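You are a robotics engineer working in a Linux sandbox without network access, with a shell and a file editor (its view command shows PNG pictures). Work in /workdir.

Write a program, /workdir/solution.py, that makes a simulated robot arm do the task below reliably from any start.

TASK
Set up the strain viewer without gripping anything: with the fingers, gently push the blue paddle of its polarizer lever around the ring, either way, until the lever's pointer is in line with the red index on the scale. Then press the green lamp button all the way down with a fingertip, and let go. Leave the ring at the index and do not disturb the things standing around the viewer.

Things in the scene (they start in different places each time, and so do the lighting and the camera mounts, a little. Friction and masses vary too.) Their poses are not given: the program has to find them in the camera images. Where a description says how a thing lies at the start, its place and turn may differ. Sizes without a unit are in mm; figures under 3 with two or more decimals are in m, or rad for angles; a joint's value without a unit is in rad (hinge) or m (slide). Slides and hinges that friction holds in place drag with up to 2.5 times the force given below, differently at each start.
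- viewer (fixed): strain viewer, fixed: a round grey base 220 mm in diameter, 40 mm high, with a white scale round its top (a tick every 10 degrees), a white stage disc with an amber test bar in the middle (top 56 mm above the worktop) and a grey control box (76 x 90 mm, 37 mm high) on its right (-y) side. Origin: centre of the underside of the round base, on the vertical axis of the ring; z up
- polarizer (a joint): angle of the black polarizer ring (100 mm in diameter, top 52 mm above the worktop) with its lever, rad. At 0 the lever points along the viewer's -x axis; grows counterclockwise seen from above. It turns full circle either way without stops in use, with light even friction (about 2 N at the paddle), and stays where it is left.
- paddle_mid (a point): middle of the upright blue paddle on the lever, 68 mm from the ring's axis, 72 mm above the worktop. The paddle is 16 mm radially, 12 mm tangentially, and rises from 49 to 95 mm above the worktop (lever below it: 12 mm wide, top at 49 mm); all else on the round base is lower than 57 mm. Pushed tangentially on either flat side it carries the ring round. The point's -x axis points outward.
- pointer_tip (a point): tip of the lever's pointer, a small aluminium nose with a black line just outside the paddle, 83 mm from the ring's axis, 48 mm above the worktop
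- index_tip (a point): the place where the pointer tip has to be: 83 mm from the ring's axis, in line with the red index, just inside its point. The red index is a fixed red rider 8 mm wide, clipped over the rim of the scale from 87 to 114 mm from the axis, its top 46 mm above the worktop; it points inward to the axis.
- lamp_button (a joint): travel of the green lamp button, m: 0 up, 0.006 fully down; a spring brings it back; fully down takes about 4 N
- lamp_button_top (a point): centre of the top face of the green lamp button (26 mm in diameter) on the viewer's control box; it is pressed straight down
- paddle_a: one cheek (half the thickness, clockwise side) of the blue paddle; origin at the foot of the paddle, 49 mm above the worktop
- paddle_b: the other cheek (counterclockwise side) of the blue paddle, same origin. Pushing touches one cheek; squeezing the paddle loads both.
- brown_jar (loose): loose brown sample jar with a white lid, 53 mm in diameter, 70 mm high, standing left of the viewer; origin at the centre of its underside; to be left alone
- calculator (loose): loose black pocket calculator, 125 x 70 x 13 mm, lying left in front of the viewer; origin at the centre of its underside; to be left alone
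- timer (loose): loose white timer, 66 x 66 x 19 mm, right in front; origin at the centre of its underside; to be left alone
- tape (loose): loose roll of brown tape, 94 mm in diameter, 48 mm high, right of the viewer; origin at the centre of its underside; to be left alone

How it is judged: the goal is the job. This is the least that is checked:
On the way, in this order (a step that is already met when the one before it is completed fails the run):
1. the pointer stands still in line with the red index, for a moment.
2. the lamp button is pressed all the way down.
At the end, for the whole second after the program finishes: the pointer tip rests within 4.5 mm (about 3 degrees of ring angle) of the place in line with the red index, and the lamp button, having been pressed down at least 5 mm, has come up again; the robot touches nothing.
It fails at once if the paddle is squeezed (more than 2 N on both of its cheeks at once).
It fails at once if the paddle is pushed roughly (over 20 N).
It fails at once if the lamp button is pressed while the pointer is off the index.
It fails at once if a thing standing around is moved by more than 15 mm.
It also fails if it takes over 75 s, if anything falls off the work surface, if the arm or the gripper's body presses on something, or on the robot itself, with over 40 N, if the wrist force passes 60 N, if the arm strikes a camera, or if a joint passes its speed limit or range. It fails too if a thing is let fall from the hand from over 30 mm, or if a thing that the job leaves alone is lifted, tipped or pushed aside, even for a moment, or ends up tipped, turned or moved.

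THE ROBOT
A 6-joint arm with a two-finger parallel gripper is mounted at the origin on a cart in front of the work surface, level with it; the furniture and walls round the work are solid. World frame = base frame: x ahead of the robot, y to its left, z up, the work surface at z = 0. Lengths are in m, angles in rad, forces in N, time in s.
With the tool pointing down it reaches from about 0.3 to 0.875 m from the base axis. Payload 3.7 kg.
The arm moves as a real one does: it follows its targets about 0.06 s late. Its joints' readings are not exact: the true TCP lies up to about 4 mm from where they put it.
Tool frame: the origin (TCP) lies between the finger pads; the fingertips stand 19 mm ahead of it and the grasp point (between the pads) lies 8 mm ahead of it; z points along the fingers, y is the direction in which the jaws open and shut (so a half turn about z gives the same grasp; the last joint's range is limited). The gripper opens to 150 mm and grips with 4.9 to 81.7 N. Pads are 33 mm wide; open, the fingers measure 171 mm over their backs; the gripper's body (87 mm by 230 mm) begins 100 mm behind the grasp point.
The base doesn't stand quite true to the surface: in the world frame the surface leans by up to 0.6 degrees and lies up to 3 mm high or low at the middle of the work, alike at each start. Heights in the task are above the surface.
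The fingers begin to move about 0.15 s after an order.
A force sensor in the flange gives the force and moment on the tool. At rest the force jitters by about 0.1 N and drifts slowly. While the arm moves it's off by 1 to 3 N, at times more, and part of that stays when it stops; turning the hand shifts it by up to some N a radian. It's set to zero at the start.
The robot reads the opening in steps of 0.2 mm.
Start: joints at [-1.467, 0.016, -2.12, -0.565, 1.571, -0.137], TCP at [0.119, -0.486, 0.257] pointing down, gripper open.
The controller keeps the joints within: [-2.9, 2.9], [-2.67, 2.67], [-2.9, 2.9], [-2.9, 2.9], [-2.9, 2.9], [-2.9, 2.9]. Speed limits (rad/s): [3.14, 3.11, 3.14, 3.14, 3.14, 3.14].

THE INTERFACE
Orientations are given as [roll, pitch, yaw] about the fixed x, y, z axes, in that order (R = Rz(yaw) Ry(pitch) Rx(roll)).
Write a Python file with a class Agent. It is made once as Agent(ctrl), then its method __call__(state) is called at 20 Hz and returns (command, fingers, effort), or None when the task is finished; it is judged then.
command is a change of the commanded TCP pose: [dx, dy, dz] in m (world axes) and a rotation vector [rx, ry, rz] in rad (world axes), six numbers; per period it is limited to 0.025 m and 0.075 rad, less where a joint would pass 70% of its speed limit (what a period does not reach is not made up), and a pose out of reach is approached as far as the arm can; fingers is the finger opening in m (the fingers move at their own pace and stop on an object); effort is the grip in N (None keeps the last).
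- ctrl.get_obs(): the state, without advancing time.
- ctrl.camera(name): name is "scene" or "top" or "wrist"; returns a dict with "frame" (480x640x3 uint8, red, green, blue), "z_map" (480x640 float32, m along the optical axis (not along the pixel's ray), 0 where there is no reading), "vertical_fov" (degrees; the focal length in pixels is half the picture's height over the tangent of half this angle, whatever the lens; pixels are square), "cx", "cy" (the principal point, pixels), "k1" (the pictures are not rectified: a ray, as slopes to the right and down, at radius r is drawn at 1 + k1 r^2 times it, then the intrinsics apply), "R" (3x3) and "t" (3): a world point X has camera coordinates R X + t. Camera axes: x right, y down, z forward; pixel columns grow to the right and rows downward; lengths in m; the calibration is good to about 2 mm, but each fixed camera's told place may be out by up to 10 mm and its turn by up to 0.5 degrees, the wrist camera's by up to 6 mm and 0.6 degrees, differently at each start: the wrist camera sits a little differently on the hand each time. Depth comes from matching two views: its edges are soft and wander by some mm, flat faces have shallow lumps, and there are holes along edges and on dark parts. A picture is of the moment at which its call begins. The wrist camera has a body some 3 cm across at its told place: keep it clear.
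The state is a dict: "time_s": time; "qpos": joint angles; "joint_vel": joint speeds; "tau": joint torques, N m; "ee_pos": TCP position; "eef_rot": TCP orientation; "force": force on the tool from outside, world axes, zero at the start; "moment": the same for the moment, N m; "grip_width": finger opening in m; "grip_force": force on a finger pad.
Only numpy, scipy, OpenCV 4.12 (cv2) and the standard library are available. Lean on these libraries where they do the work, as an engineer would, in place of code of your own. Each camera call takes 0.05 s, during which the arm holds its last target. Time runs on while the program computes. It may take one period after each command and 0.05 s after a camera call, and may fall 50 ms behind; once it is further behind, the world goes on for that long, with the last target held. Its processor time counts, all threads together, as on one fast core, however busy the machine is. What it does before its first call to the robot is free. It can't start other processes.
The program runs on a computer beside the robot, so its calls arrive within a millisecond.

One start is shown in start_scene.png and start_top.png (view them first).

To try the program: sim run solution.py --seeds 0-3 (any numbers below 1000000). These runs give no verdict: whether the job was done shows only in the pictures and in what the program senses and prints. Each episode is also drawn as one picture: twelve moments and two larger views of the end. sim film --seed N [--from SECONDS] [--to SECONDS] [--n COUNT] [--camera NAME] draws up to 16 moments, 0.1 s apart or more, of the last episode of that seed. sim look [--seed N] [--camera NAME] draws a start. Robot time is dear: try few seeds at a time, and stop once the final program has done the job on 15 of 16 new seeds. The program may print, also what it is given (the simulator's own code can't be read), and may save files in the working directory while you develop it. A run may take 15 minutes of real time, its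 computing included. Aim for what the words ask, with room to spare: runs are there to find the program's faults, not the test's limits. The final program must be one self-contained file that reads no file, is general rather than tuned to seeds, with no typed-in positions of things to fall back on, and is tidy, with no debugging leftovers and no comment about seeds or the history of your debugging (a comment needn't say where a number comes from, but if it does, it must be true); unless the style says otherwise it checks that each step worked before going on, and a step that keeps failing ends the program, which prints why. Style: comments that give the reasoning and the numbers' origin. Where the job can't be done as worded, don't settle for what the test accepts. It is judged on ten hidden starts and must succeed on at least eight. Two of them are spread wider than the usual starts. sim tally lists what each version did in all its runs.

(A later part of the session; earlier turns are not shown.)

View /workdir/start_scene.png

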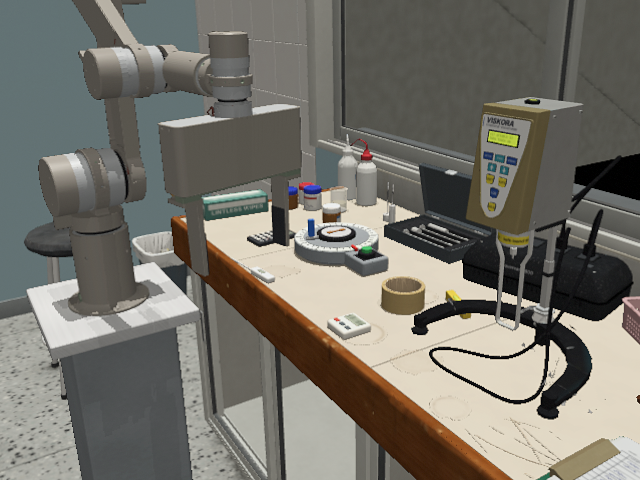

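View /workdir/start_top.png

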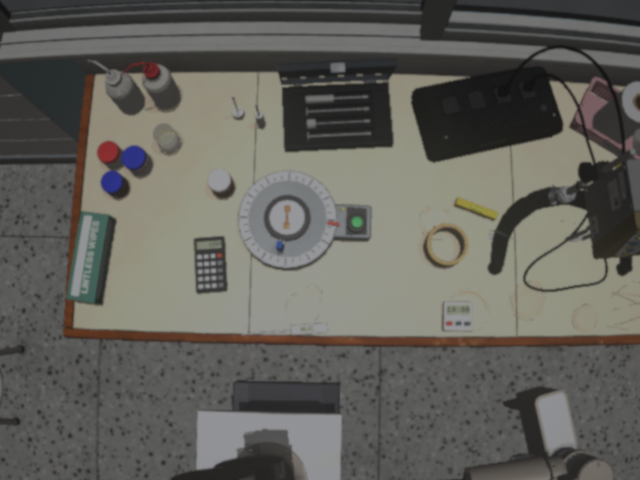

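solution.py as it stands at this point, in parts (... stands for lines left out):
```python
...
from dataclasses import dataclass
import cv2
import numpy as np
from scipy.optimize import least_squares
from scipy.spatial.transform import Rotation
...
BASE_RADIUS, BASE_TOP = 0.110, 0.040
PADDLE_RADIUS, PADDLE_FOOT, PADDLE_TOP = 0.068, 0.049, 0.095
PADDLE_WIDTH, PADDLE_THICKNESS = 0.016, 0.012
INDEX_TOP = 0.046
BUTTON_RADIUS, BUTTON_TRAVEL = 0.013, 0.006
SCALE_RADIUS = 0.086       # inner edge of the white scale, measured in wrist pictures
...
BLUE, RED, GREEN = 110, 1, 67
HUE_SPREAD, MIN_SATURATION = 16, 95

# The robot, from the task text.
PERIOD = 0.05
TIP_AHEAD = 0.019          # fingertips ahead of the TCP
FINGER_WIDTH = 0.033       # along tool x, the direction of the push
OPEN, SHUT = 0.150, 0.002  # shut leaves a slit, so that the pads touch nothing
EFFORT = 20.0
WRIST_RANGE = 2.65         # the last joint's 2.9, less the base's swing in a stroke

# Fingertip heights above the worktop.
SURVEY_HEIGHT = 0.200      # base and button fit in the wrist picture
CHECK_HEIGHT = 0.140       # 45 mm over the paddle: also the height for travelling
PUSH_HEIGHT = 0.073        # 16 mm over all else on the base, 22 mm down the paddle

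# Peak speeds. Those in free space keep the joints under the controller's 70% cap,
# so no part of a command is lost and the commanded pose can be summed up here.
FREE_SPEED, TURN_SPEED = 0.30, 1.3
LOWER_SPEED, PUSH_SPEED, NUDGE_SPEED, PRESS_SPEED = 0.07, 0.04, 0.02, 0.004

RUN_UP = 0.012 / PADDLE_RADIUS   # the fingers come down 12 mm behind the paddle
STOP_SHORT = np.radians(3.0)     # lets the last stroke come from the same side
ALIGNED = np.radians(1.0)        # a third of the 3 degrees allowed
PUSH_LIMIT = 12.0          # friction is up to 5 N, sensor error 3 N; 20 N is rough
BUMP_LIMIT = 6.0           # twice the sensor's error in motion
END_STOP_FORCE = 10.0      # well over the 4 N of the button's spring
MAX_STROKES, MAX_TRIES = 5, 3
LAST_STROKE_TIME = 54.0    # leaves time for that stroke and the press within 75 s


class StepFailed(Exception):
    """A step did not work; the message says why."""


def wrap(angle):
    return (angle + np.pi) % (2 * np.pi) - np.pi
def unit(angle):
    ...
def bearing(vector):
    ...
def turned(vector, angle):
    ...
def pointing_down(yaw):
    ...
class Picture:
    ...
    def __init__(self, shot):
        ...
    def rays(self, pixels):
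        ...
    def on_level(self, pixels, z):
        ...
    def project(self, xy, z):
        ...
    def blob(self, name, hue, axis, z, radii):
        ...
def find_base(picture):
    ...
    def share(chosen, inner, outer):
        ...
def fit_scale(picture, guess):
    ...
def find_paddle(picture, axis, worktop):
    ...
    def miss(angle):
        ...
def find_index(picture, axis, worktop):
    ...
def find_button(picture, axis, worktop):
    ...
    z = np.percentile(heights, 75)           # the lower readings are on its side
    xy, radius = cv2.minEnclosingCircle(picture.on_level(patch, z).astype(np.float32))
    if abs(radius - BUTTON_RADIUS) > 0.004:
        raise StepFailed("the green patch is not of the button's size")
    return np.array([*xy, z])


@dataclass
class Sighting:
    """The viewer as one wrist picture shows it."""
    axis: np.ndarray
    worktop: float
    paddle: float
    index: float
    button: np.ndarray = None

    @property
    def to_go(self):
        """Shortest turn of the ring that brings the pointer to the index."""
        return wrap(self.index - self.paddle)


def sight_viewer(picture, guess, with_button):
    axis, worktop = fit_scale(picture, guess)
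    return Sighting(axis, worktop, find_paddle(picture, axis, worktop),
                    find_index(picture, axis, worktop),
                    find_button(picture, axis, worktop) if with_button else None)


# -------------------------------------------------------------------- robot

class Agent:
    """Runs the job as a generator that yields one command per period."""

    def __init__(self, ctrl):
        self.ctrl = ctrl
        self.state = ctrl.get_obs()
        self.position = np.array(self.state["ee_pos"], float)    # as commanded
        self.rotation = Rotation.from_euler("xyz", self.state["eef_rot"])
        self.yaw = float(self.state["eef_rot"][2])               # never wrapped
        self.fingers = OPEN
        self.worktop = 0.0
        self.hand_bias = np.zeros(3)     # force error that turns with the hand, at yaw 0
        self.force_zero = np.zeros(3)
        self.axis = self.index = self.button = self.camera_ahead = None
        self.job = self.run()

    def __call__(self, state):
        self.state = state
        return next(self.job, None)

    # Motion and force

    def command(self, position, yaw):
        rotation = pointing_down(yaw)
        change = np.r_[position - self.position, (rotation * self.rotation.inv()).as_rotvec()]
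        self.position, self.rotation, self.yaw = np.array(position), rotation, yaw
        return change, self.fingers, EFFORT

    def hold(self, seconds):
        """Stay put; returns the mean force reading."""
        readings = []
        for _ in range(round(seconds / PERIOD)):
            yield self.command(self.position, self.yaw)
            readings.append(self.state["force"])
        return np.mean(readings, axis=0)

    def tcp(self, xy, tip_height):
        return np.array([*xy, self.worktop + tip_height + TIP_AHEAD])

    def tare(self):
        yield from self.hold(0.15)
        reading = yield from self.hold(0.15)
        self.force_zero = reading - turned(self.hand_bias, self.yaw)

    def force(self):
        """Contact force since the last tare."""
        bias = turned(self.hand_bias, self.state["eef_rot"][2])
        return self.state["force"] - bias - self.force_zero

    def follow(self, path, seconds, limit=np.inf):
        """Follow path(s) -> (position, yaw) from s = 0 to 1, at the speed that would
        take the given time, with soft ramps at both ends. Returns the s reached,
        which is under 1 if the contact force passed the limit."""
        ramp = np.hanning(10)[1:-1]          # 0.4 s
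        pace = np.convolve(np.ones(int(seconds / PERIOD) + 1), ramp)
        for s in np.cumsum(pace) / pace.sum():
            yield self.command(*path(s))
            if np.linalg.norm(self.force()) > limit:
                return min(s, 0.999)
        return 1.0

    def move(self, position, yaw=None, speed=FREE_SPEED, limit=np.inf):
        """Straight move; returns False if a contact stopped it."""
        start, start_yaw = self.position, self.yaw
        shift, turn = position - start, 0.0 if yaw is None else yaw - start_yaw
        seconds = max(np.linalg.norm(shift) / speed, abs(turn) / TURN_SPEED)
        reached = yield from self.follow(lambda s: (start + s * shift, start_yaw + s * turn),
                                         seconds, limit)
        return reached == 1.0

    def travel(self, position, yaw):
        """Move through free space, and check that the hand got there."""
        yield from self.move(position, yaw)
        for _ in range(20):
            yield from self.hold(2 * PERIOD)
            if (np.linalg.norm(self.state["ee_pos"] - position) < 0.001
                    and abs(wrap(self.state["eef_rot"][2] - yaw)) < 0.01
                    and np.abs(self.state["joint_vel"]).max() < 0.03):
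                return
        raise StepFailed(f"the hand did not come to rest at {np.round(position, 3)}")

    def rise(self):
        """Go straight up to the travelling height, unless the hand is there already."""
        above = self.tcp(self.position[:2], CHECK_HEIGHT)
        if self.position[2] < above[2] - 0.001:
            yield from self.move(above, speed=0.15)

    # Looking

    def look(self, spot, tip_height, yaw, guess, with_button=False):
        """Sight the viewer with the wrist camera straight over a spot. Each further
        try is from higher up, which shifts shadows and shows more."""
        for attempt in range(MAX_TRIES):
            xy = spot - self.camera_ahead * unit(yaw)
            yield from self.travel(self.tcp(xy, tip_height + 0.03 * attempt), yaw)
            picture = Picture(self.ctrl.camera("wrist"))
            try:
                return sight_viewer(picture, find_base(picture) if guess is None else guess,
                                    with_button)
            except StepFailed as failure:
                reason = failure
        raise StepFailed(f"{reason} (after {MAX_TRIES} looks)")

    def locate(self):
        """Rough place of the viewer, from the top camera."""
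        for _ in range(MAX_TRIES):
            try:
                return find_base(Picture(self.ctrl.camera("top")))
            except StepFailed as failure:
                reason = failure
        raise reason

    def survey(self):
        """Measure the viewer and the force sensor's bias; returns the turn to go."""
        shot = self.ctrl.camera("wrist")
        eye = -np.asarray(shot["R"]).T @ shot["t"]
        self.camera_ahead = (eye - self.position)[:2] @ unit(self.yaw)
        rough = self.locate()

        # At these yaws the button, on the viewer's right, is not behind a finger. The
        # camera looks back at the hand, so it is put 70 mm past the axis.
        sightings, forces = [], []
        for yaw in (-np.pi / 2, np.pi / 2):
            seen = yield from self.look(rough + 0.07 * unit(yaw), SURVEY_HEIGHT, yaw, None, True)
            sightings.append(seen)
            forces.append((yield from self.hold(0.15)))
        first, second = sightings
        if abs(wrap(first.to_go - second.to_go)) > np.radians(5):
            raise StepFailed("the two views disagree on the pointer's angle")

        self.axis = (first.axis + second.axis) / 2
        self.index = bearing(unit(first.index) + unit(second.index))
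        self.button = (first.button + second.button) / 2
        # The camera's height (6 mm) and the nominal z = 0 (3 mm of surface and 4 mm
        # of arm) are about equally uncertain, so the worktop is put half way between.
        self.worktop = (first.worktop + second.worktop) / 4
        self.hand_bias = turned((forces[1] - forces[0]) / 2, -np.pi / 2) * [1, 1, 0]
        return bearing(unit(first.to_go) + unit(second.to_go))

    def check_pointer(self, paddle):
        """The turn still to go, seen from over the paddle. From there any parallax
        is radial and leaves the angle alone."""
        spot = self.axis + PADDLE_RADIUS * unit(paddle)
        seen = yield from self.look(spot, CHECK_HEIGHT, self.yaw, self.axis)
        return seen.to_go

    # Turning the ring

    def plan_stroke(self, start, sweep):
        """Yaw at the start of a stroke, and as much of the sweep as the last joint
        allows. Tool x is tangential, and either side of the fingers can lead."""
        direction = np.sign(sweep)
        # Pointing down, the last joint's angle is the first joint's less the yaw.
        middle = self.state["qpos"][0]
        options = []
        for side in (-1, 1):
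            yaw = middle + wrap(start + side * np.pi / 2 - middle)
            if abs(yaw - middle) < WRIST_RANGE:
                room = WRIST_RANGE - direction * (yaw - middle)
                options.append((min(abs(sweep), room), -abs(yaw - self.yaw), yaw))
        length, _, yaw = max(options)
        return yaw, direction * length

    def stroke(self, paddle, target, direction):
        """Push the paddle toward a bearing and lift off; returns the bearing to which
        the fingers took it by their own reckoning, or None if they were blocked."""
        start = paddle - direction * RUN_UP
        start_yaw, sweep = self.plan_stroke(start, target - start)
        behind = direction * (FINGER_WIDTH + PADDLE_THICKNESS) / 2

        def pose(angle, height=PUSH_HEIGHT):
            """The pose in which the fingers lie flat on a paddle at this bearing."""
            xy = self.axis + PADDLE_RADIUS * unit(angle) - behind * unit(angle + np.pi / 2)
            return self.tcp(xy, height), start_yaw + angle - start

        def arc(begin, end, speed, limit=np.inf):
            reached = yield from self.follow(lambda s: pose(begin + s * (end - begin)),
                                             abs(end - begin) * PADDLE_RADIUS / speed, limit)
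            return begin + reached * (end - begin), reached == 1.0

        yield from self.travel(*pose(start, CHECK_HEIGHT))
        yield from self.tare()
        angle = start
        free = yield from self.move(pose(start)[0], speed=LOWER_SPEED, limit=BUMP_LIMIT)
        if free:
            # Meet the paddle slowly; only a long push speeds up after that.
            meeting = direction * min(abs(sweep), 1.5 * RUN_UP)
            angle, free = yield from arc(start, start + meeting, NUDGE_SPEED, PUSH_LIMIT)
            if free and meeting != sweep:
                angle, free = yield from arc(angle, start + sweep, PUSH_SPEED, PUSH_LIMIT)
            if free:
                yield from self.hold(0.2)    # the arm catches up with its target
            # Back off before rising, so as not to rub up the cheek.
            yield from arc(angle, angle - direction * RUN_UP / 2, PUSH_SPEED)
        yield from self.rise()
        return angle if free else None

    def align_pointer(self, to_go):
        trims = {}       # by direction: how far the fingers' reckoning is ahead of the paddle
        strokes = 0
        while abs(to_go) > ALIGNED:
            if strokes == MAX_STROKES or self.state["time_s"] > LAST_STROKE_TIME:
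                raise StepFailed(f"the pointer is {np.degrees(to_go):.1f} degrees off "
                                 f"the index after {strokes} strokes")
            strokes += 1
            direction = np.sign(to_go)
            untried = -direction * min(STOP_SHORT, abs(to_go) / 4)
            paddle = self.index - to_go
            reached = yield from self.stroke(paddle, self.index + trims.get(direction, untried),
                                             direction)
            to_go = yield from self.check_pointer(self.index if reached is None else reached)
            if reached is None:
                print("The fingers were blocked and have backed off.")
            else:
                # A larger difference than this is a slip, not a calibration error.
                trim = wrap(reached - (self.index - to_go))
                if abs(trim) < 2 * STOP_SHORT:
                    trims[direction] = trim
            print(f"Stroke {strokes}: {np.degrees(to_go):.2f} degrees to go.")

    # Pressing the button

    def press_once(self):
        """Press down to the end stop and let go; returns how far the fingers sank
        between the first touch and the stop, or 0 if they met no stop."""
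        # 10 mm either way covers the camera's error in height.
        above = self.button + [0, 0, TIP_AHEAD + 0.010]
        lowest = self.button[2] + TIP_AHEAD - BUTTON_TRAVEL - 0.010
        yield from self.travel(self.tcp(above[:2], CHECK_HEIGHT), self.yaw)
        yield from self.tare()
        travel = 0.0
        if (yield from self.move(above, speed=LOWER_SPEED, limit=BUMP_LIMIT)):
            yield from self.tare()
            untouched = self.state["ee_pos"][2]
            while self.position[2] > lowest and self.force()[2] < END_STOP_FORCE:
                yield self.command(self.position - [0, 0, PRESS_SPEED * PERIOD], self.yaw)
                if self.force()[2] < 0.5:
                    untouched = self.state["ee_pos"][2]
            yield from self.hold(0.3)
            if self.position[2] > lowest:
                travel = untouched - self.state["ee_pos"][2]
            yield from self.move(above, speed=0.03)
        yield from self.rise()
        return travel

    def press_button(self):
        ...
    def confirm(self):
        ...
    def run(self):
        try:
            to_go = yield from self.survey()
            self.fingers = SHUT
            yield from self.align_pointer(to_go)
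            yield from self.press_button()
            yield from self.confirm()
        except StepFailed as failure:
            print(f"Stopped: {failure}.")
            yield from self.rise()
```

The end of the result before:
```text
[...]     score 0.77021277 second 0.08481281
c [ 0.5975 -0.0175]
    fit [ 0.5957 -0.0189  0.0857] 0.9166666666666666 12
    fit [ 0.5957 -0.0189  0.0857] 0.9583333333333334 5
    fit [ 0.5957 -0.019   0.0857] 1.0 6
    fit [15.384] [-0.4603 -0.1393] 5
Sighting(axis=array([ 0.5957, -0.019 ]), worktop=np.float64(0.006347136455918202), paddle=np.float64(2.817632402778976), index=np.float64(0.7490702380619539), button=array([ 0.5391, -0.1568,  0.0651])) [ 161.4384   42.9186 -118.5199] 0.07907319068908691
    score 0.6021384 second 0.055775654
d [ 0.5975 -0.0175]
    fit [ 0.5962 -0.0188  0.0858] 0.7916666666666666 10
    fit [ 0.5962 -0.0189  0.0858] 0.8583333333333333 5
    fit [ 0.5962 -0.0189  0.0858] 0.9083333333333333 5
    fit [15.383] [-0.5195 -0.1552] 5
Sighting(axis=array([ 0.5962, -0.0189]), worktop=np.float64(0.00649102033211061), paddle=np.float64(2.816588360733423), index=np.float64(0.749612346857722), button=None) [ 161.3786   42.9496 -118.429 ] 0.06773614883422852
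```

```bash
cd /workdir; mkdir -p logs; cat > tail.py <<'E'

import pickle as _pk
_Base=Agent
class _C:
    def __init__(s,c): s.c=c; s.shots=[]
    def get_obs(s): return s.c.get_obs()
    def camera(s,n):
        x=s.c.camera(n); s.shots.append((n,s.c.get_obs()['time_s'],x)); return x
class Agent(_Base):
    def __init__(s,c):
        super().__init__(_C(c)); s.log=[]; s.seen=[]
    def look(s,*a,**k):
        r=yield from super().look(*a,**k)
        s.seen.append(vars(r))
        print('  t=%.1f'%s.state['time_s'],np.round(r.axis,4),'top %.4f'%r.worktop,np.round(np.degrees([r.paddle,r.index,r.to_go]),2),r.button if r.button is None else np.round(r.button,4))
        return r
    def __call__(s,st):
        s.state=st
        s.log.append(np.r_[st['time_s'],st['ee_pos'],s.position,s.yaw,s.force(),st['qpos']])
        r=super().__call__(st)
        if r is None:
            n='logs/%d.pkl'%int(abs(s.ctrl.shots[1][2]['t'][0])*1e6); print(n)
            _pk.dump(dict(log=np.array(s.log),shots=s.ctrl.shots,seen=s.seen),open(n,'wb'))
        return r
E
cat solution.py tail.py > dbg.py; sim run dbg.py --seeds 0
```

```text
seed 0: ran (35.54 s, 0.39 s of it while the program computed)
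  peaks (forces smoothed over 0.04 s; joint_speed as a share of its limit): {'wrist_N': 14.54, 'joint_speed': 0.54}
  printed:
      t=2.9 [ 0.5956 -0.0093] top 0.0066 [ 161.72   42.84 -118.88] [ 0.5386 -0.1494  0.0639]
      t=6.1 [ 0.5954 -0.019 ] top 0.0066 [ 161.4    42.85 -118.54] [ 0.5387 -0.1566  0.0656]
      t=15.9 [ 0.5916 -0.0115] top 0.0059 [46.   42.55 -3.45] None
    Stroke 1: -3.45 degrees to go.
      t=21.8 [ 0.5917 -0.0113] top 0.0060 [42.08 42.56  0.48] None
    Stroke 2: 0.48 degrees to go.
    The button went down 6.3 mm.
      t=34.1 [ 0.5956 -0.0093] top 0.0065 [42.87 42.73 -0.14] [ 0.5386 -0.1494  0.0642]
    Done: the pointer is -0.14 degrees from the index and the button is up.
    logs/75636.pkl
seed 0 drawn, picture: /workdir/pics/film_3_0.png
1 run
```

View /workdir/pics/film_3_0.png

```bash
cd /workdir; cat > rep.py <<'E'
import pickle,sys,numpy as np,cv2, solution as S
np.set_printoptions(precision=4,suppress=True,linewidth=170)
tiles=[]
for f in sys.argv[1:]:
    d=pickle.load(open(f,'rb')); L=d['log']
    ax=d['seen'][0]['axis']; r=np.linalg.norm(L[:,1:3]-ax,axis=1)
    push=(L[:,3]<.105)&(r<.1); press=(L[:,3]<.105)&(r>.1)
    print(f,'push Fxy max %.1f Fz max %.1f'%(np.linalg.norm(L[push,8:10],axis=1).max(),abs(L[push,10]).max()),'press Fz max %.1f'%(L[press,10].max() if press.any() else 0),'q6 max %.2f'%abs(L[:,16]).max())
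    w=[x for x in d['shots'] if x[0]=='wrist']
    row=[]
    for (n,t,sh),s in zip(w[-2:],d['seen'][-2:]):
        p=S.Picture(sh); a=s['index']
        u,v=np.meshgrid(np.linspace(-.02,.02,240),np.linspace(.115,.055,360))
        xy=s['axis']+v.reshape(-1,1)*S.unit(a)+u.reshape(-1,1)*S.unit(a-np.pi/2)
        px=p.project(xy,s['worktop']+.047).reshape(360,240,2).astype(np.float32)
        im=cv2.remap(p.rgb[...,::-1].copy(),px,None,cv2.INTER_CUBIC)
        for o in(-27,27): cv2.line(im,(120+o,180),(120+o,204),(0,160,0),1)
        cv2.putText(im,f[5:-4],(3,15),0,.5,(255,0,255),1)
        row.append(im)
    tiles.append(np.hstack(row))
while len(tiles)%4: tiles.append(np.zeros_like(tiles[0]))
cv2.imwrite('m.png',np.vstack([np.hstack(tiles[i:i+4]) for i in range(0,len(tiles),4)]))
E
python3 rep.py logs/75636.pkl; python3 -c "
import pickle,numpy as np
np.set_printoptions(precision=4,suppress=True,linewidth=170)
L=pickle.load(open('logs/75636.pkl','rb'))['log']
for l in L[(L[:,0]>8)&(L[:,0]<15)][::4]: print(l[[0,3,7,8,9,10]], np.round(np.hypot(l[8],l[9]),1))
print()
for l in L[(L[:,0]>18)&(L[:,0]<21)][::2]: print(l[[0,3,7,8,9,10]], np.round(np.hypot(l[8],l[9]),1))
print()
for l in L[(L[:,0]>25)&(L[:,3]<.088)][::2]: print(l[[0,3,6,8,9,10]])
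"
```

View /workdir/m.png

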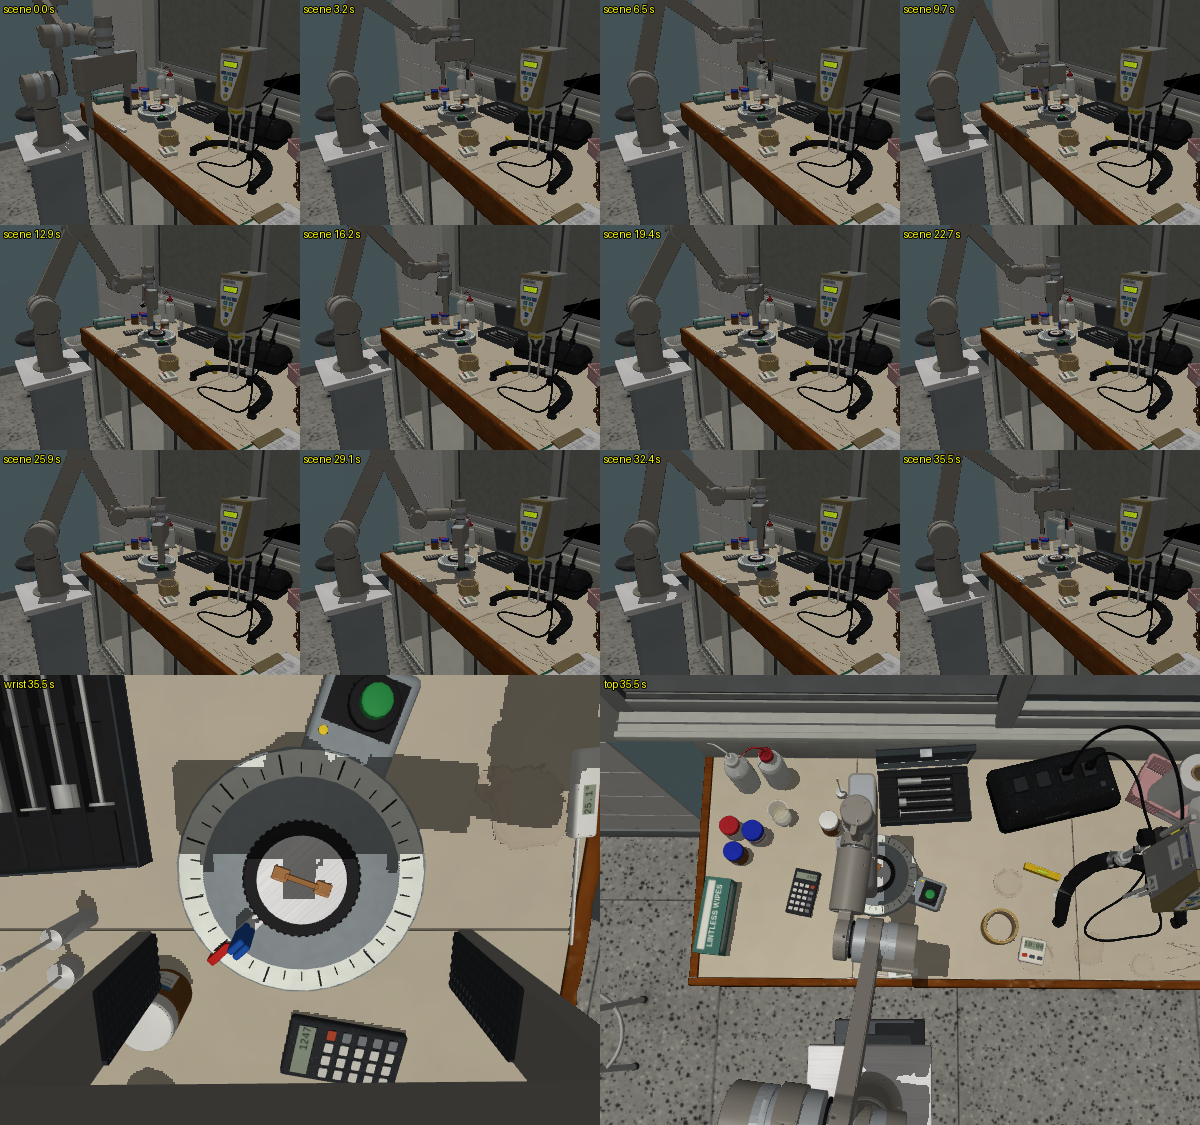

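```text
logs/75636.pkl push Fxy max 6.4 Fz max 3.9 press Fz max 12.7 q6 max 1.72
[ 8.05    0.1403  1.4254 -0.1293  0.847   0.0691] 0.9
[ 8.25    0.1271  1.4254 -0.2791 -0.526   0.9932] 0.6
[ 8.45    0.1138  1.4254 -0.7785  0.2733  1.1858] 0.8
[ 8.65    0.1007  1.4254 -0.3098 -1.0318 -0.0285] 1.1
[ 8.85    0.0949  1.4254 -0.2546  0.388   0.1791] 0.5
[ 9.05    0.0951  1.4117 -0.6969 -0.4463  0.4763] 0.8
[ 9.25    0.0953  1.3592 -0.3031 -0.1971  0.7179] 0.4
[ 9.45    0.0954  1.3004 -0.3308 -0.2391  0.5225] 0.4
[ 9.65    0.0954  1.2416 -0.0146 -1.2424  0.6067] 1.2
[ 9.85    0.0954  1.1849 -2.4644 -3.2117  2.9237] 4.0
[10.05    0.0954  1.1611 -0.2205 -3.7872 -0.0083] 3.8
[10.25    0.0954  1.1481  0.1848 -4.3894 -0.7006] 4.4
[10.45    0.0957  1.0583 -1.1516 -3.3456 -3.933 ] 3.5
[10.65    0.0959  0.9412 -0.3904 -4.8682 -2.6321] 4.9
[10.85    0.0959  0.8242 -2.0593 -4.5683 -3.1611] 5.0
[11.05    0.0959  0.7071 -1.0863 -3.7327 -2.0068] 3.9
[11.25    0.0959  0.5901 -2.6987 -3.4356 -1.3943] 4.4
[11.45    0.0959  0.473  -3.0473 -3.9481 -2.1983] 5.0
[11.65    0.0959  0.356  -2.9568 -3.3822  0.0484] 4.5
[11.85    0.0959  0.2389 -4.1293 -3.752  -0.1173] 5.6
[12.05    0.0959  0.1219 -4.2955 -2.4664 -1.0229] 5.0
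[12.25    0.0959  0.0048 -4.4661 -1.503   0.1756] 4.7
[12.45    0.0959 -0.1122 -5.6909 -2.0294  1.0091] 6.0
[12.65    0.0959 -0.2293 -4.8145 -1.6255  0.9379] 5.1
[12.85    0.0959 -0.3463 -5.9365 -1.5939  1.1387] 6.1
[13.05    0.0959 -0.4634 -5.2774 -1.6458  1.0496] 5.5
[13.25    0.0958 -0.5804 -5.9438 -0.7422  0.6189] 6.0
[13.45    0.0958 -0.6967 -6.2928  0.6887  1.971 ] 6.3
[13.65    0.0957 -0.7664 -6.0079 -0.0947  0.4326] 6.0
[13.85    0.0958 -0.7706 -3.8852  2.5157  0.4991] 4.6
[14.05    0.0958 -0.7674 -3.0841  4.3772  0.5408] 5.4
[14.25    0.0951 -0.7181 -0.3234  0.5633  0.3246] 0.6
[14.45    0.095  -0.683  -0.6084  0.2988  0.0947] 0.7
[14.65    0.0963 -0.6824 -0.3951  0.1125 -0.3568] 0.4
[14.85    0.1128 -0.6824 -1.2107  0.5145 -1.3437] 1.3

[18.05    0.1104 -0.5863 -0.1256  0.2001  0.9023] 0.2
[18.15    0.1038 -0.5863 -0.467   0.0229  0.0672] 0.5
[18.25    0.098  -0.5863 -0.9622 -0.515  -0.1352] 1.1
[18.35    0.0951 -0.5863  0.0879 -0.3457  0.0554] 0.4
[18.45    0.095  -0.5867 -0.3022 -0.4275  0.6116] 0.5
[18.55    0.0951 -0.5925 -0.1114 -0.0804  0.7853] 0.1
[18.65    0.0957 -0.61   -0.5787  0.5253 -0.2732] 0.8
[18.75    0.0962 -0.6367 -0.5179  0.0088  0.3147] 0.5
[18.85    0.0961 -0.6654 -0.4984  0.4339 -0.066 ] 0.7
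[18.95    0.0957 -0.6942 -0.1365  0.5154 -0.4023] 0.5
[19.05    0.0956 -0.7229 -0.127  -0.1313  0.0833] 0.2
[19.15    0.0955 -0.7517 -0.5225 -0.0762  0.1793] 0.5
[19.25    0.0955 -0.7805 -4.3913  2.8812  3.2019] 5.3
[19.35    0.0955 -0.8072 -4.1822  1.4708  1.7669] 4.4
[19.45    0.0955 -0.8246 -4.1395  2.2331  2.8848] 4.7
[19.55    0.0955 -0.8304 -3.5122  2.2204  2.5457] 4.2
[19.65    0.0955 -0.8308 -3.1867  2.7416  2.9251] 4.2
[19.75    0.0955 -0.8308 -3.2085  2.6656  2.7835] 4.2
[19.85    0.0955 -0.8302 -3.2484  2.793   2.8922] 4.3
[19.95    0.0955 -0.8213 -3.8704  2.2392  3.0694] 4.5
[20.05    0.0949 -0.7951 -0.1918  0.26   -0.3077] 0.3
[20.15    0.0944 -0.763   0.4333 -0.5253  0.5011] 0.7
[20.25    0.0946 -0.7457 -0.0913  0.0254 -0.2316] 0.1
[20.35    0.0951 -0.7426  0.0308 -0.1556 -0.0212] 0.2
[20.45    0.0955 -0.7426  0.1691 -0.1201 -0.4596] 0.2
[20.55    0.0976 -0.7426  0.1392 -0.2713 -1.3755] 0.3
[20.65    0.1058 -0.7426  0.3129 -0.2582 -1.5603] 0.4
[20.75    0.1207 -0.7426 -1.2194  0.0236 -1.2619] 1.2
[20.85    0.1368 -0.7426  0.0721 -0.2823  0.681 ] 0.3
[20.95    0.1514 -0.7426 -0.5542 -0.2451  0.5078] 0.6

[26.8     0.088   0.0876 -0.2908 -0.4454  0.0991]
[26.9     0.0875  0.0872 -0.4734 -0.4785  0.1856]
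[27.      0.0871  0.0868 -0.5123  0.0947  0.3883]
[27.1     0.0867  0.0864  0.2321  0.0504  0.0353]
[27.2     0.0864  0.086  -0.2497 -0.1588  0.1998]
[27.3     0.0859  0.0856  0.3518  0.0584 -0.2576]
[27.4     0.0856  0.0852  0.3223  0.042   0.1056]
[27.5     0.0852  0.0848  0.2513  0.4793  0.3003]
[27.6     0.0847  0.0844  0.0094  0.231   0.383 ]
[27.7     0.0843  0.084  -0.0018  0.1163  0.1034]
[27.8     0.0839  0.0836 -0.095   0.2673  0.3054]
[27.9     0.0835  0.0832 -0.2788  0.0876  0.2805]
[28.      0.0832  0.0828 -0.3295  0.2442  0.3617]
[28.1     0.0827  0.0824 -0.0196  0.1705  0.4851]
[28.2     0.0823  0.082  -0.3994  0.2793 -0.0735]
[28.3     0.0819  0.0816 -0.2952  0.537   0.3134]
[28.4     0.0816  0.0812 -0.7774  0.5397  1.5452]
[28.5     0.0812  0.0808 -0.8641  0.2526  1.5175]
[28.6     0.0808  0.0804 -0.4675  0.6988  1.5057]
[28.7     0.0804  0.08   -0.6215  0.7183  2.0051]
[28.8     0.08    0.0796 -0.6965  0.8913  2.1798]
[28.9     0.0796  0.0792 -1.1586  0.6842  2.4231]
[29.      0.0792  0.0788 -0.7296  0.8249  2.7135]
[29.1     0.0788  0.0784 -1.3218  0.8064  2.8561]
[29.2     0.0784  0.078  -1.3224  0.4709  3.0527]
[29.3     0.078   0.0776 -1.385   0.8114  2.8235]
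[29.4     0.0776  0.0772 -1.5734  0.7203  3.23  ]
[29.5     0.0772  0.0768 -1.6031  1.2957  3.4872]
[29.6     0.0768  0.0764 -1.8705  0.9704  3.2691]
[29.7     0.0764  0.076  -1.4374  0.9308  3.1049]
[29.8     0.076   0.0756 -1.9767  1.2359  3.9385]
[29.9     0.0757  0.0752 -4.604   2.6368  8.0888]
[30.      0.0756  0.075  -7.3389  3.5482 12.5516]
[30.1     0.0756  0.075  -7.0659  3.4323 12.6661]
[30.2     0.0756  0.075  -7.1587  3.4813 12.3519]
[30.3     0.0756  0.075  -7.1733  3.4208 12.4457]
[30.4     0.0756  0.0756 -7.1276  3.513  12.6482]
[30.5     0.0759  0.0773  1.802  -0.0624  3.291 ]
[30.6     0.0778  0.08    2.2847 -0.7438  2.6777]
[30.7     0.0809  0.0829  1.1635 -0.0008  1.1594]
[30.8     0.0836  0.0858 -0.2294  0.3148 -0.6652]
[30.9     0.0867  0.0887 -0.1496 -0.032  -0.2887]
```

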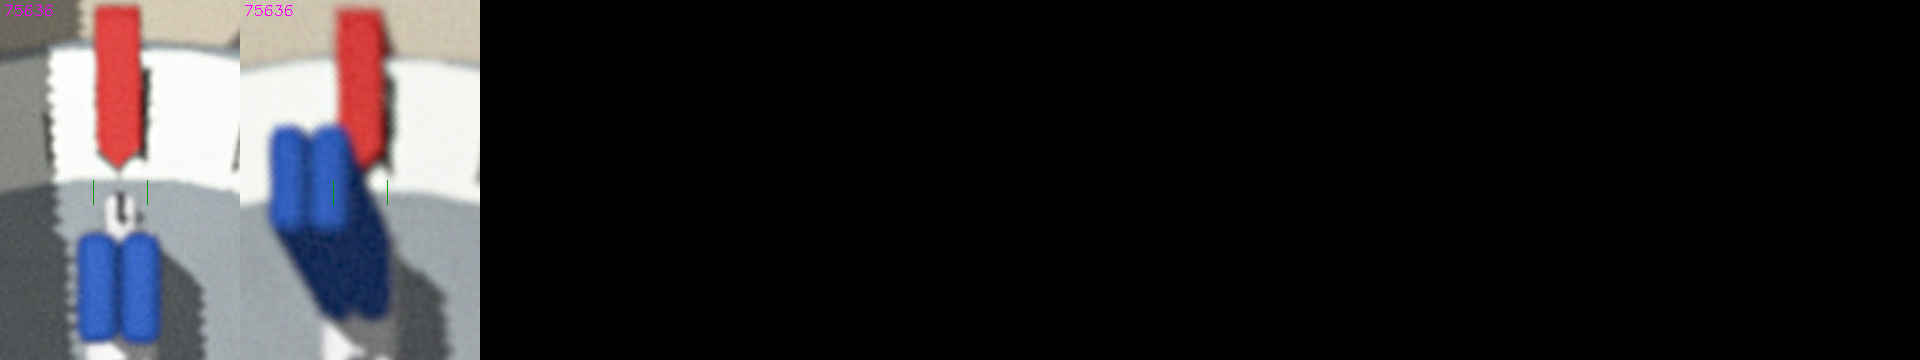

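```bash
cd /workdir; python3 - <<'E'
s=open('solution.py').read()
def rep(a,b):
    global s
    assert s.count(a)==1,a
    s=s.replace(a,b)
def cut(a,b,new):
    global s
    i=s.index(a); j=s.index(b,i); s=s[:i]+new+s[j:]
rep("WRIST_RANGE = 2.65         # the last joint's 2.9, less the base's swing in a stroke",
    "WRIST_RANGE = 2.55         # the last joint's 2.9, less the base's swing round the ring")
rep("SURVEY_HEIGHT = 0.200 ","SURVEY_HEIGHT = 0.250 ")
rep("ALIGNED = np.radians(1.0) ","NEAR = np.radians(15.0)          # within this, the view over the paddle holds the index\nALIGNED = np.radians(1.0) ")
rep("PUSH_LIMIT = 12.0          # friction is up to 5 N, sensor error 3 N; 20 N is rough",
    "PUSH_LIMIT = 14.0          # the ring drags up to 5 N, plus rubbing and 3 N of sensor\n                           # error; 20 N would be rough")
rep("LAST_STROKE_TIME = 54.0 ","LAST_STROKE_TIME = 50.0 ")
cut("@dataclass","# -------------------------------------------------------------------- robot",'''@dataclass
class Sighting:
    """The whole viewer as one wrist picture shows it."""
    axis: np.ndarray
    worktop: float
    paddle: float
    index: float
    button: np.ndarray


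def sight_viewer(picture):
    axis, worktop = fit_scale(picture, find_base(picture))
    return Sighting(axis, worktop, find_paddle(picture, axis, worktop),
                    find_index(picture, axis, worktop), find_button(picture, axis, worktop))


''')
rep("        self.axis = self.index = self.button = self.camera_ahead = None\n",
    "        self.camera_ahead = None         # wrist camera's offset along tool x\n        self.middle_yaw = None           # yaw with the last joint centred, at the viewer\n        self.axis = self.index = self.button = None\n")
cut("    def look(","    def locate",'''    def look(self, spot, tip_height, yaw, measure):
        """Measure a wrist picture taken from straight over a spot. Each further try
        is from higher up, which shifts the shadows and shows more."""
        xy = spot - self.camera_ahead * unit(yaw)
        for attempt in range(MAX_TRIES):
            yield from self.travel(self.tcp(xy, tip_height + 0.05 * attempt), yaw)
            try:
                return measure(Picture(self.ctrl.camera("wrist")))
            except StepFailed as failure:
                reason = failure
        raise StepFailed(f"{reason} (after {MAX_TRIES} looks)")

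''')
cut("        rough = self.locate()","        self.axis = (first",'''        axis = self.locate()

        # At these yaws the button, on the viewer's right, is not behind a finger. The
        # camera looks back at the hand, so 110 mm past the axis centres the viewer.
        sightings, forces = [], []
        for yaw in (-np.pi / 2, np.pi / 2):
            seen = yield from self.look(axis + 0.11 * unit(yaw), SURVEY_HEIGHT, yaw, sight_viewer)
            sightings.append(seen)
            forces.append((yield from self.hold(0.15)))
            axis = seen.axis
        first, second = sightings
        turns = np.array([seen.index - seen.paddle for seen in sightings])
        if abs(wrap(turns[0] - turns[1])) > np.radians(5):
            raise StepFailed("the two views disagree on the pointer's angle")

''')
cut("        return bearing(unit(first.to_go)","    def stroke(",'''        # Pointing down, the last joint's angle is the first joint's less the yaw.
        self.middle_yaw = self.state["qpos"][0] + bearing(self.axis) - bearing(self.position)
        return bearing(unit(turns).sum(axis=0))

    def tangent_yaws(self, angle):
        """The yaws within the last joint's range that lay tool x along the ring at a
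        bearing, nearest first. There is always one, since either side can lead."""
        offsets = wrap(angle + np.array([-1, 1]) * np.pi / 2 - self.middle_yaw)
        yaws = self.middle_yaw + offsets[np.abs(offsets) < WRIST_RANGE + 0.001]
        return sorted(yaws, key=lambda yaw: abs(yaw - self.yaw))

    def check_pointer(self, expected):
        """The turn still to go, seen from over the paddle's expected bearing. From
        there any parallax is radial and leaves the angle alone."""
        def measure(picture):
            axis, worktop = fit_scale(picture, self.axis)
            paddle = find_paddle(picture, axis, worktop)
            near = abs(wrap(self.index - paddle)) < NEAR
            return wrap((find_index(picture, axis, worktop) if near else self.index) - paddle)

        return (yield from self.look(self.axis + PADDLE_RADIUS * unit(expected), CHECK_HEIGHT,
                                     self.tangent_yaws(expected)[0], measure))

    # Turning the ring

    def plan_stroke(self, start, sweep):
        """Yaw at the start of a stroke, and as much of the sweep as the last joint
        allows; the next stroke does any rest with the hand turned half round."""
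        direction = np.sign(sweep)

        def length(yaw):
            return min(abs(sweep), WRIST_RANGE - direction * (yaw - self.middle_yaw))

        yaw = max(self.tangent_yaws(start), key=length)
        return yaw, direction * length(yaw)

''')
rep('''        """Push the paddle toward a bearing and lift off; returns the bearing to which
        the fingers took it by their own reckoning, or None if they were blocked."""''',
'''        """Push the paddle toward a bearing and lift off. Returns the bearing to which
        the fingers took it by their own reckoning, and whether their way was free."""''')
rep("        return angle if free else None\n","        return angle, free\n")
cut("    def align_pointer","    # Pressing the button",'''    def align_pointer(self, to_go):
        # Where to aim, from the index. It starts short; from then on it is the
        # measured difference between the fingers' reckoning and the paddle.
        aim = -np.sign(to_go) * min(STOP_SHORT, abs(to_go) / 4)
        strokes = 0
        while abs(to_go) > ALIGNED:
            if strokes == MAX_STROKES or self.state["time_s"] > LAST_STROKE_TIME:
                raise StepFailed(f"the pointer is {np.degrees(to_go):.1f} degrees off "
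                                 f"the index after {strokes} strokes")
            strokes += 1
            reached, free = yield from self.stroke(self.index - to_go, self.index + aim,
                                                   np.sign(to_go))
            to_go = yield from self.check_pointer(reached)
            print(f"Stroke {strokes}{'' if free else ' was blocked'}: "
                  f"{np.degrees(to_go):.2f} degrees to go.")
            # The difference holds only near where it was measured; one of over
            # 6 degrees (7 mm) is a slip and not an error of calibration.
            difference = wrap(reached - (self.index - to_go))
            if free and abs(to_go) < NEAR and abs(difference) < np.radians(6):
                aim = difference

''')
cut("    def press_once","    def run(",'''    def press_once(self, yaw):
        """Press down to the end stop and let go; returns how far the fingers sank
        between the first touch and the stop, or 0 if they met no stop."""
        # 12 mm either way is twice the camera's error in height.
        above = self.button + [0, 0, TIP_AHEAD + 0.012]
        lowest = self.button[2] + TIP_AHEAD - BUTTON_TRAVEL - 0.012
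        yield from self.travel(self.tcp(above[:2], CHECK_HEIGHT), yaw)
        yield from self.tare()
        travel = 0.0
        if (yield from self.move(above, speed=LOWER_SPEED, limit=BUMP_LIMIT)):
            yield from self.tare()
            heights, forces = [], []
            while self.position[2] > lowest and self.force()[2] < END_STOP_FORCE:
                yield self.command(self.position - [0, 0, PRESS_SPEED * PERIOD], yaw)
                heights.append(self.state["ee_pos"][2])
                forces.append(self.force()[2])
            yield from self.hold(0.3)
            if forces and forces[-1] >= END_STOP_FORCE:
                # The first 3 mm are in free air and show the sensor's error in motion.
                # The spring answers a touch with over 1 N (measured).
                untouched = np.array(forces) < np.median(forces[:15]) + 0.6
                travel = min(np.array(heights)[untouched]) - self.state["ee_pos"][2]
            yield from self.move(above, speed=0.03)
        yield from self.rise()
        return travel

    def button_height(self, yaw):
        return (yield from self.look(self.button[:2], CHECK_HEIGHT, yaw,
                                     lambda p: find_button(p, self.axis, self.worktop)[2]))

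    def press_button(self):
        # Any yaw will do that keeps the last joint well inside its range.
        yaw = np.clip(self.yaw, self.middle_yaw - np.pi / 2, self.middle_yaw + np.pi / 2)
        at_rest = yield from self.button_height(yaw)
        for _ in range(MAX_TRIES):
            travel = yield from self.press_once(yaw)
            print(f"The button went down {1000 * travel:.1f} mm.")
            if travel > BUTTON_TRAVEL - 0.001:
                break
            if self.state["time_s"] > LAST_PRESS_TIME:
                raise StepFailed("the button did not go all the way down, and time is up")
        else:
            raise StepFailed(f"the button did not go all the way down in {MAX_TRIES} presses")
        if (yield from self.button_height(yaw)) < at_rest - BUTTON_TRAVEL / 2:
            raise StepFailed("the button did not come up again")

    # The job

''')
rep("            yield from self.confirm()\n",'''            to_go = yield from self.check_pointer(self.index)
            if abs(to_go) > 2 * ALIGNED:
                raise StepFailed(f"the pointer ended {np.degrees(to_go):.1f} degrees off the index")
            print(f"Done: the pointer is {np.degrees(to_go):.2f} degrees from the index "
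                  "and the button is up again.")
''')
rep("and the press within 75 s\n","and the press within 75 s\nLAST_PRESS_TIME = 60.0     # leaves time for that press and the last looks\n")
open('solution.py','w').write(s)

s=open('tail.py').read()
cut("        s.seen.append","        return r",'''        s.seen.append(vars(r) if isinstance(r,Sighting) else r)
        if isinstance(r,Sighting): print('  t=%.1f'%s.state['time_s'],np.round(r.axis,4),'top %.4f'%r.worktop,np.round(np.degrees([r.paddle,r.index,wrap(r.index-r.paddle)]),2),np.round(r.button,4))
        else: print('  t=%.1f %.4f'%(s.state['time_s'],r))
''')
rep("print(n)","print(n,len(s.ctrl.shots)-2-len(s.seen),'relooks')")
open('tail.py','w').write(s)
s=open('rep.py').read()
rep("    for (n,t,sh),s in zip(w[-2:],d['seen'][-2:]):\n        p=S.Picture(sh); a=s['index']\n",
"    for (n,t,sh) in w[-1:]:\n        p=S.Picture(sh); A,z=S.fit_scale(p,ax); s=dict(axis=A,worktop=z); a=S.find_index(p,A,z)\n")
rep("        row.append(im)\n","        row.append(im)\n    row.append(np.vstack([cv2.resize(x[2]['frame'][...,::-1],(240,180),interpolation=cv2.INTER_AREA) for x in w[1:3]]))\n")
open('rep.py','w').write(s)
E
rm logs/*; cat solution.py tail.py > dbg.py; sim run dbg.py --seeds 1,3,6,7 && python3 rep.py logs/*.pkl
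```

View /workdir/m.png

```text
seed 1: ran (38.02 s, 0.37 s of it while the program computed)
  peaks (forces smoothed over 0.04 s; joint_speed as a share of its limit): {'wrist_N': 14.48, 'joint_speed': 0.4}
  printed:
      t=2.6 [ 0.608  -0.1278] top 0.0055 [-177.81   22.38 -159.81] [ 0.58   -0.2779  0.0636]
      t=5.9 [ 0.5988 -0.1367] top 0.0054 [-176.25   22.44 -161.31] [ 0.5715 -0.2828  0.0645]
      t=17.3 -0.0582
    Stroke 1: -3.34 degrees to go.
      t=23.4 0.0057
    Stroke 2: 0.33 degrees to go.
      t=24.8 0.0645
    The button went down 6.2 mm.
      t=35.5 0.0643
      t=36.7 0.0067
    Done: the pointer is 0.38 degrees from the index and the button is up again.
    logs/78345.pkl 0 relooks
seed 3: ran (37.33 s, 0.43 s of it while the program computed)
  peaks (forces smoothed over 0.04 s; joint_speed as a share of its limit): {'wrist_N': 16.11, 'joint_speed': 0.41}
  printed:
      t=2.5 [ 0.5574 -0.0973] top 0.0099 [-179.06  -99.3    79.76] [ 0.5354 -0.2471  0.0676]
      t=5.8 [ 0.5551 -0.0994] top 0.0098 [-179.76  -99.26   80.5 ] [ 0.5336 -0.2462  0.0684]
      t=16.8 0.0503
    Stroke 1: 2.88 degrees to go.
      t=22.5 -0.0011
    Stroke 2: -0.06 degrees to go.
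      t=23.3 0.0678
    The button went down 6.2 mm.
      t=35.1 0.0679
      t=35.9 0.0012
    Done: the pointer is 0.07 degrees from the index and the button is up again.
    logs/84891.pkl 0 relooks
seed 6: ran (40.57 s, 0.42 s of it while the program computed)
  peaks (forces smoothed over 0.04 s; joint_speed as a share of its limit): {'wrist_N': 15.5, 'joint_speed': 0.4}
  printed:
      t=2.8 [0.5186 0.0063] top 0.0100 [-173.06   -7.12  165.94] [ 0.5272 -0.1456  0.0679]
      t=6.0 [0.5205 0.0018] top 0.0099 [-173.24   -7.    166.24] [ 0.5292 -0.1468  0.0683]
      t=19.5 0.0574
    Stroke 1: 3.29 degrees to go.
      t=25.3 -0.0074
    Stroke 2: -0.42 degrees to go.
      t=26.4 0.0685
    The button went down 6.5 mm.
      t=38.2 0.0686
      t=39.2 -0.0071
    Done: the pointer is -0.41 degrees from the index and the button is up again.
    logs/111529.pkl 0 relooks
seed 7: ran (36.4 s, 0.4 s of it while the program computed)
  peaks (forces smoothed over 0.04 s; joint_speed as a share of its limit): {'wrist_N': 15.75, 'joint_speed': 0.39}
  printed:
      t=3.0 [0.5889 0.0483] top 0.0076 [ 176.09   75.23 -100.86] [ 0.5502 -0.0985  0.0648]
      t=6.3 [0.5872 0.0425] top 0.0075 [ 175.53   75.33 -100.21] [ 0.5487 -0.101   0.0666]
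      t=15.7 -0.0527
    Stroke 1: -3.02 degrees to go.
      t=21.4 -0.0006
    Stroke 2: -0.04 degrees to go.
      t=22.6 0.0654
    The button went down 6.3 mm.
      t=33.8 0.0654
      t=35.0 0.0004
    Done: the pointer is 0.02 degrees from the index and the button is up again.
    logs/105458.pkl 0 relooks
seed 1 drawn, picture: /workdir/pics/film_7_1.png
seed 3 drawn, picture: /workdir/pics/film_7_3.png
seed 6 drawn, picture: /workdir/pics/film_7_6.png
seed 7 drawn, picture: /workdir/pics/film_7_7.png
4 run
logs/105458.pkl push Fxy max 4.3 Fz max 3.5 press Fz max 13.3 q6 max 1.78
logs/111529.pkl push Fxy max 7.2 Fz max 3.6 press Fz max 13.6 q6 max 1.98
logs/78345.pkl push Fxy max 4.2 Fz max 2.7 press Fz max 12.6 q6 max 2.22
logs/84891.pkl push Fxy max 4.4 Fz max 3.3 press Fz max 13.7 q6 max 1.82
```

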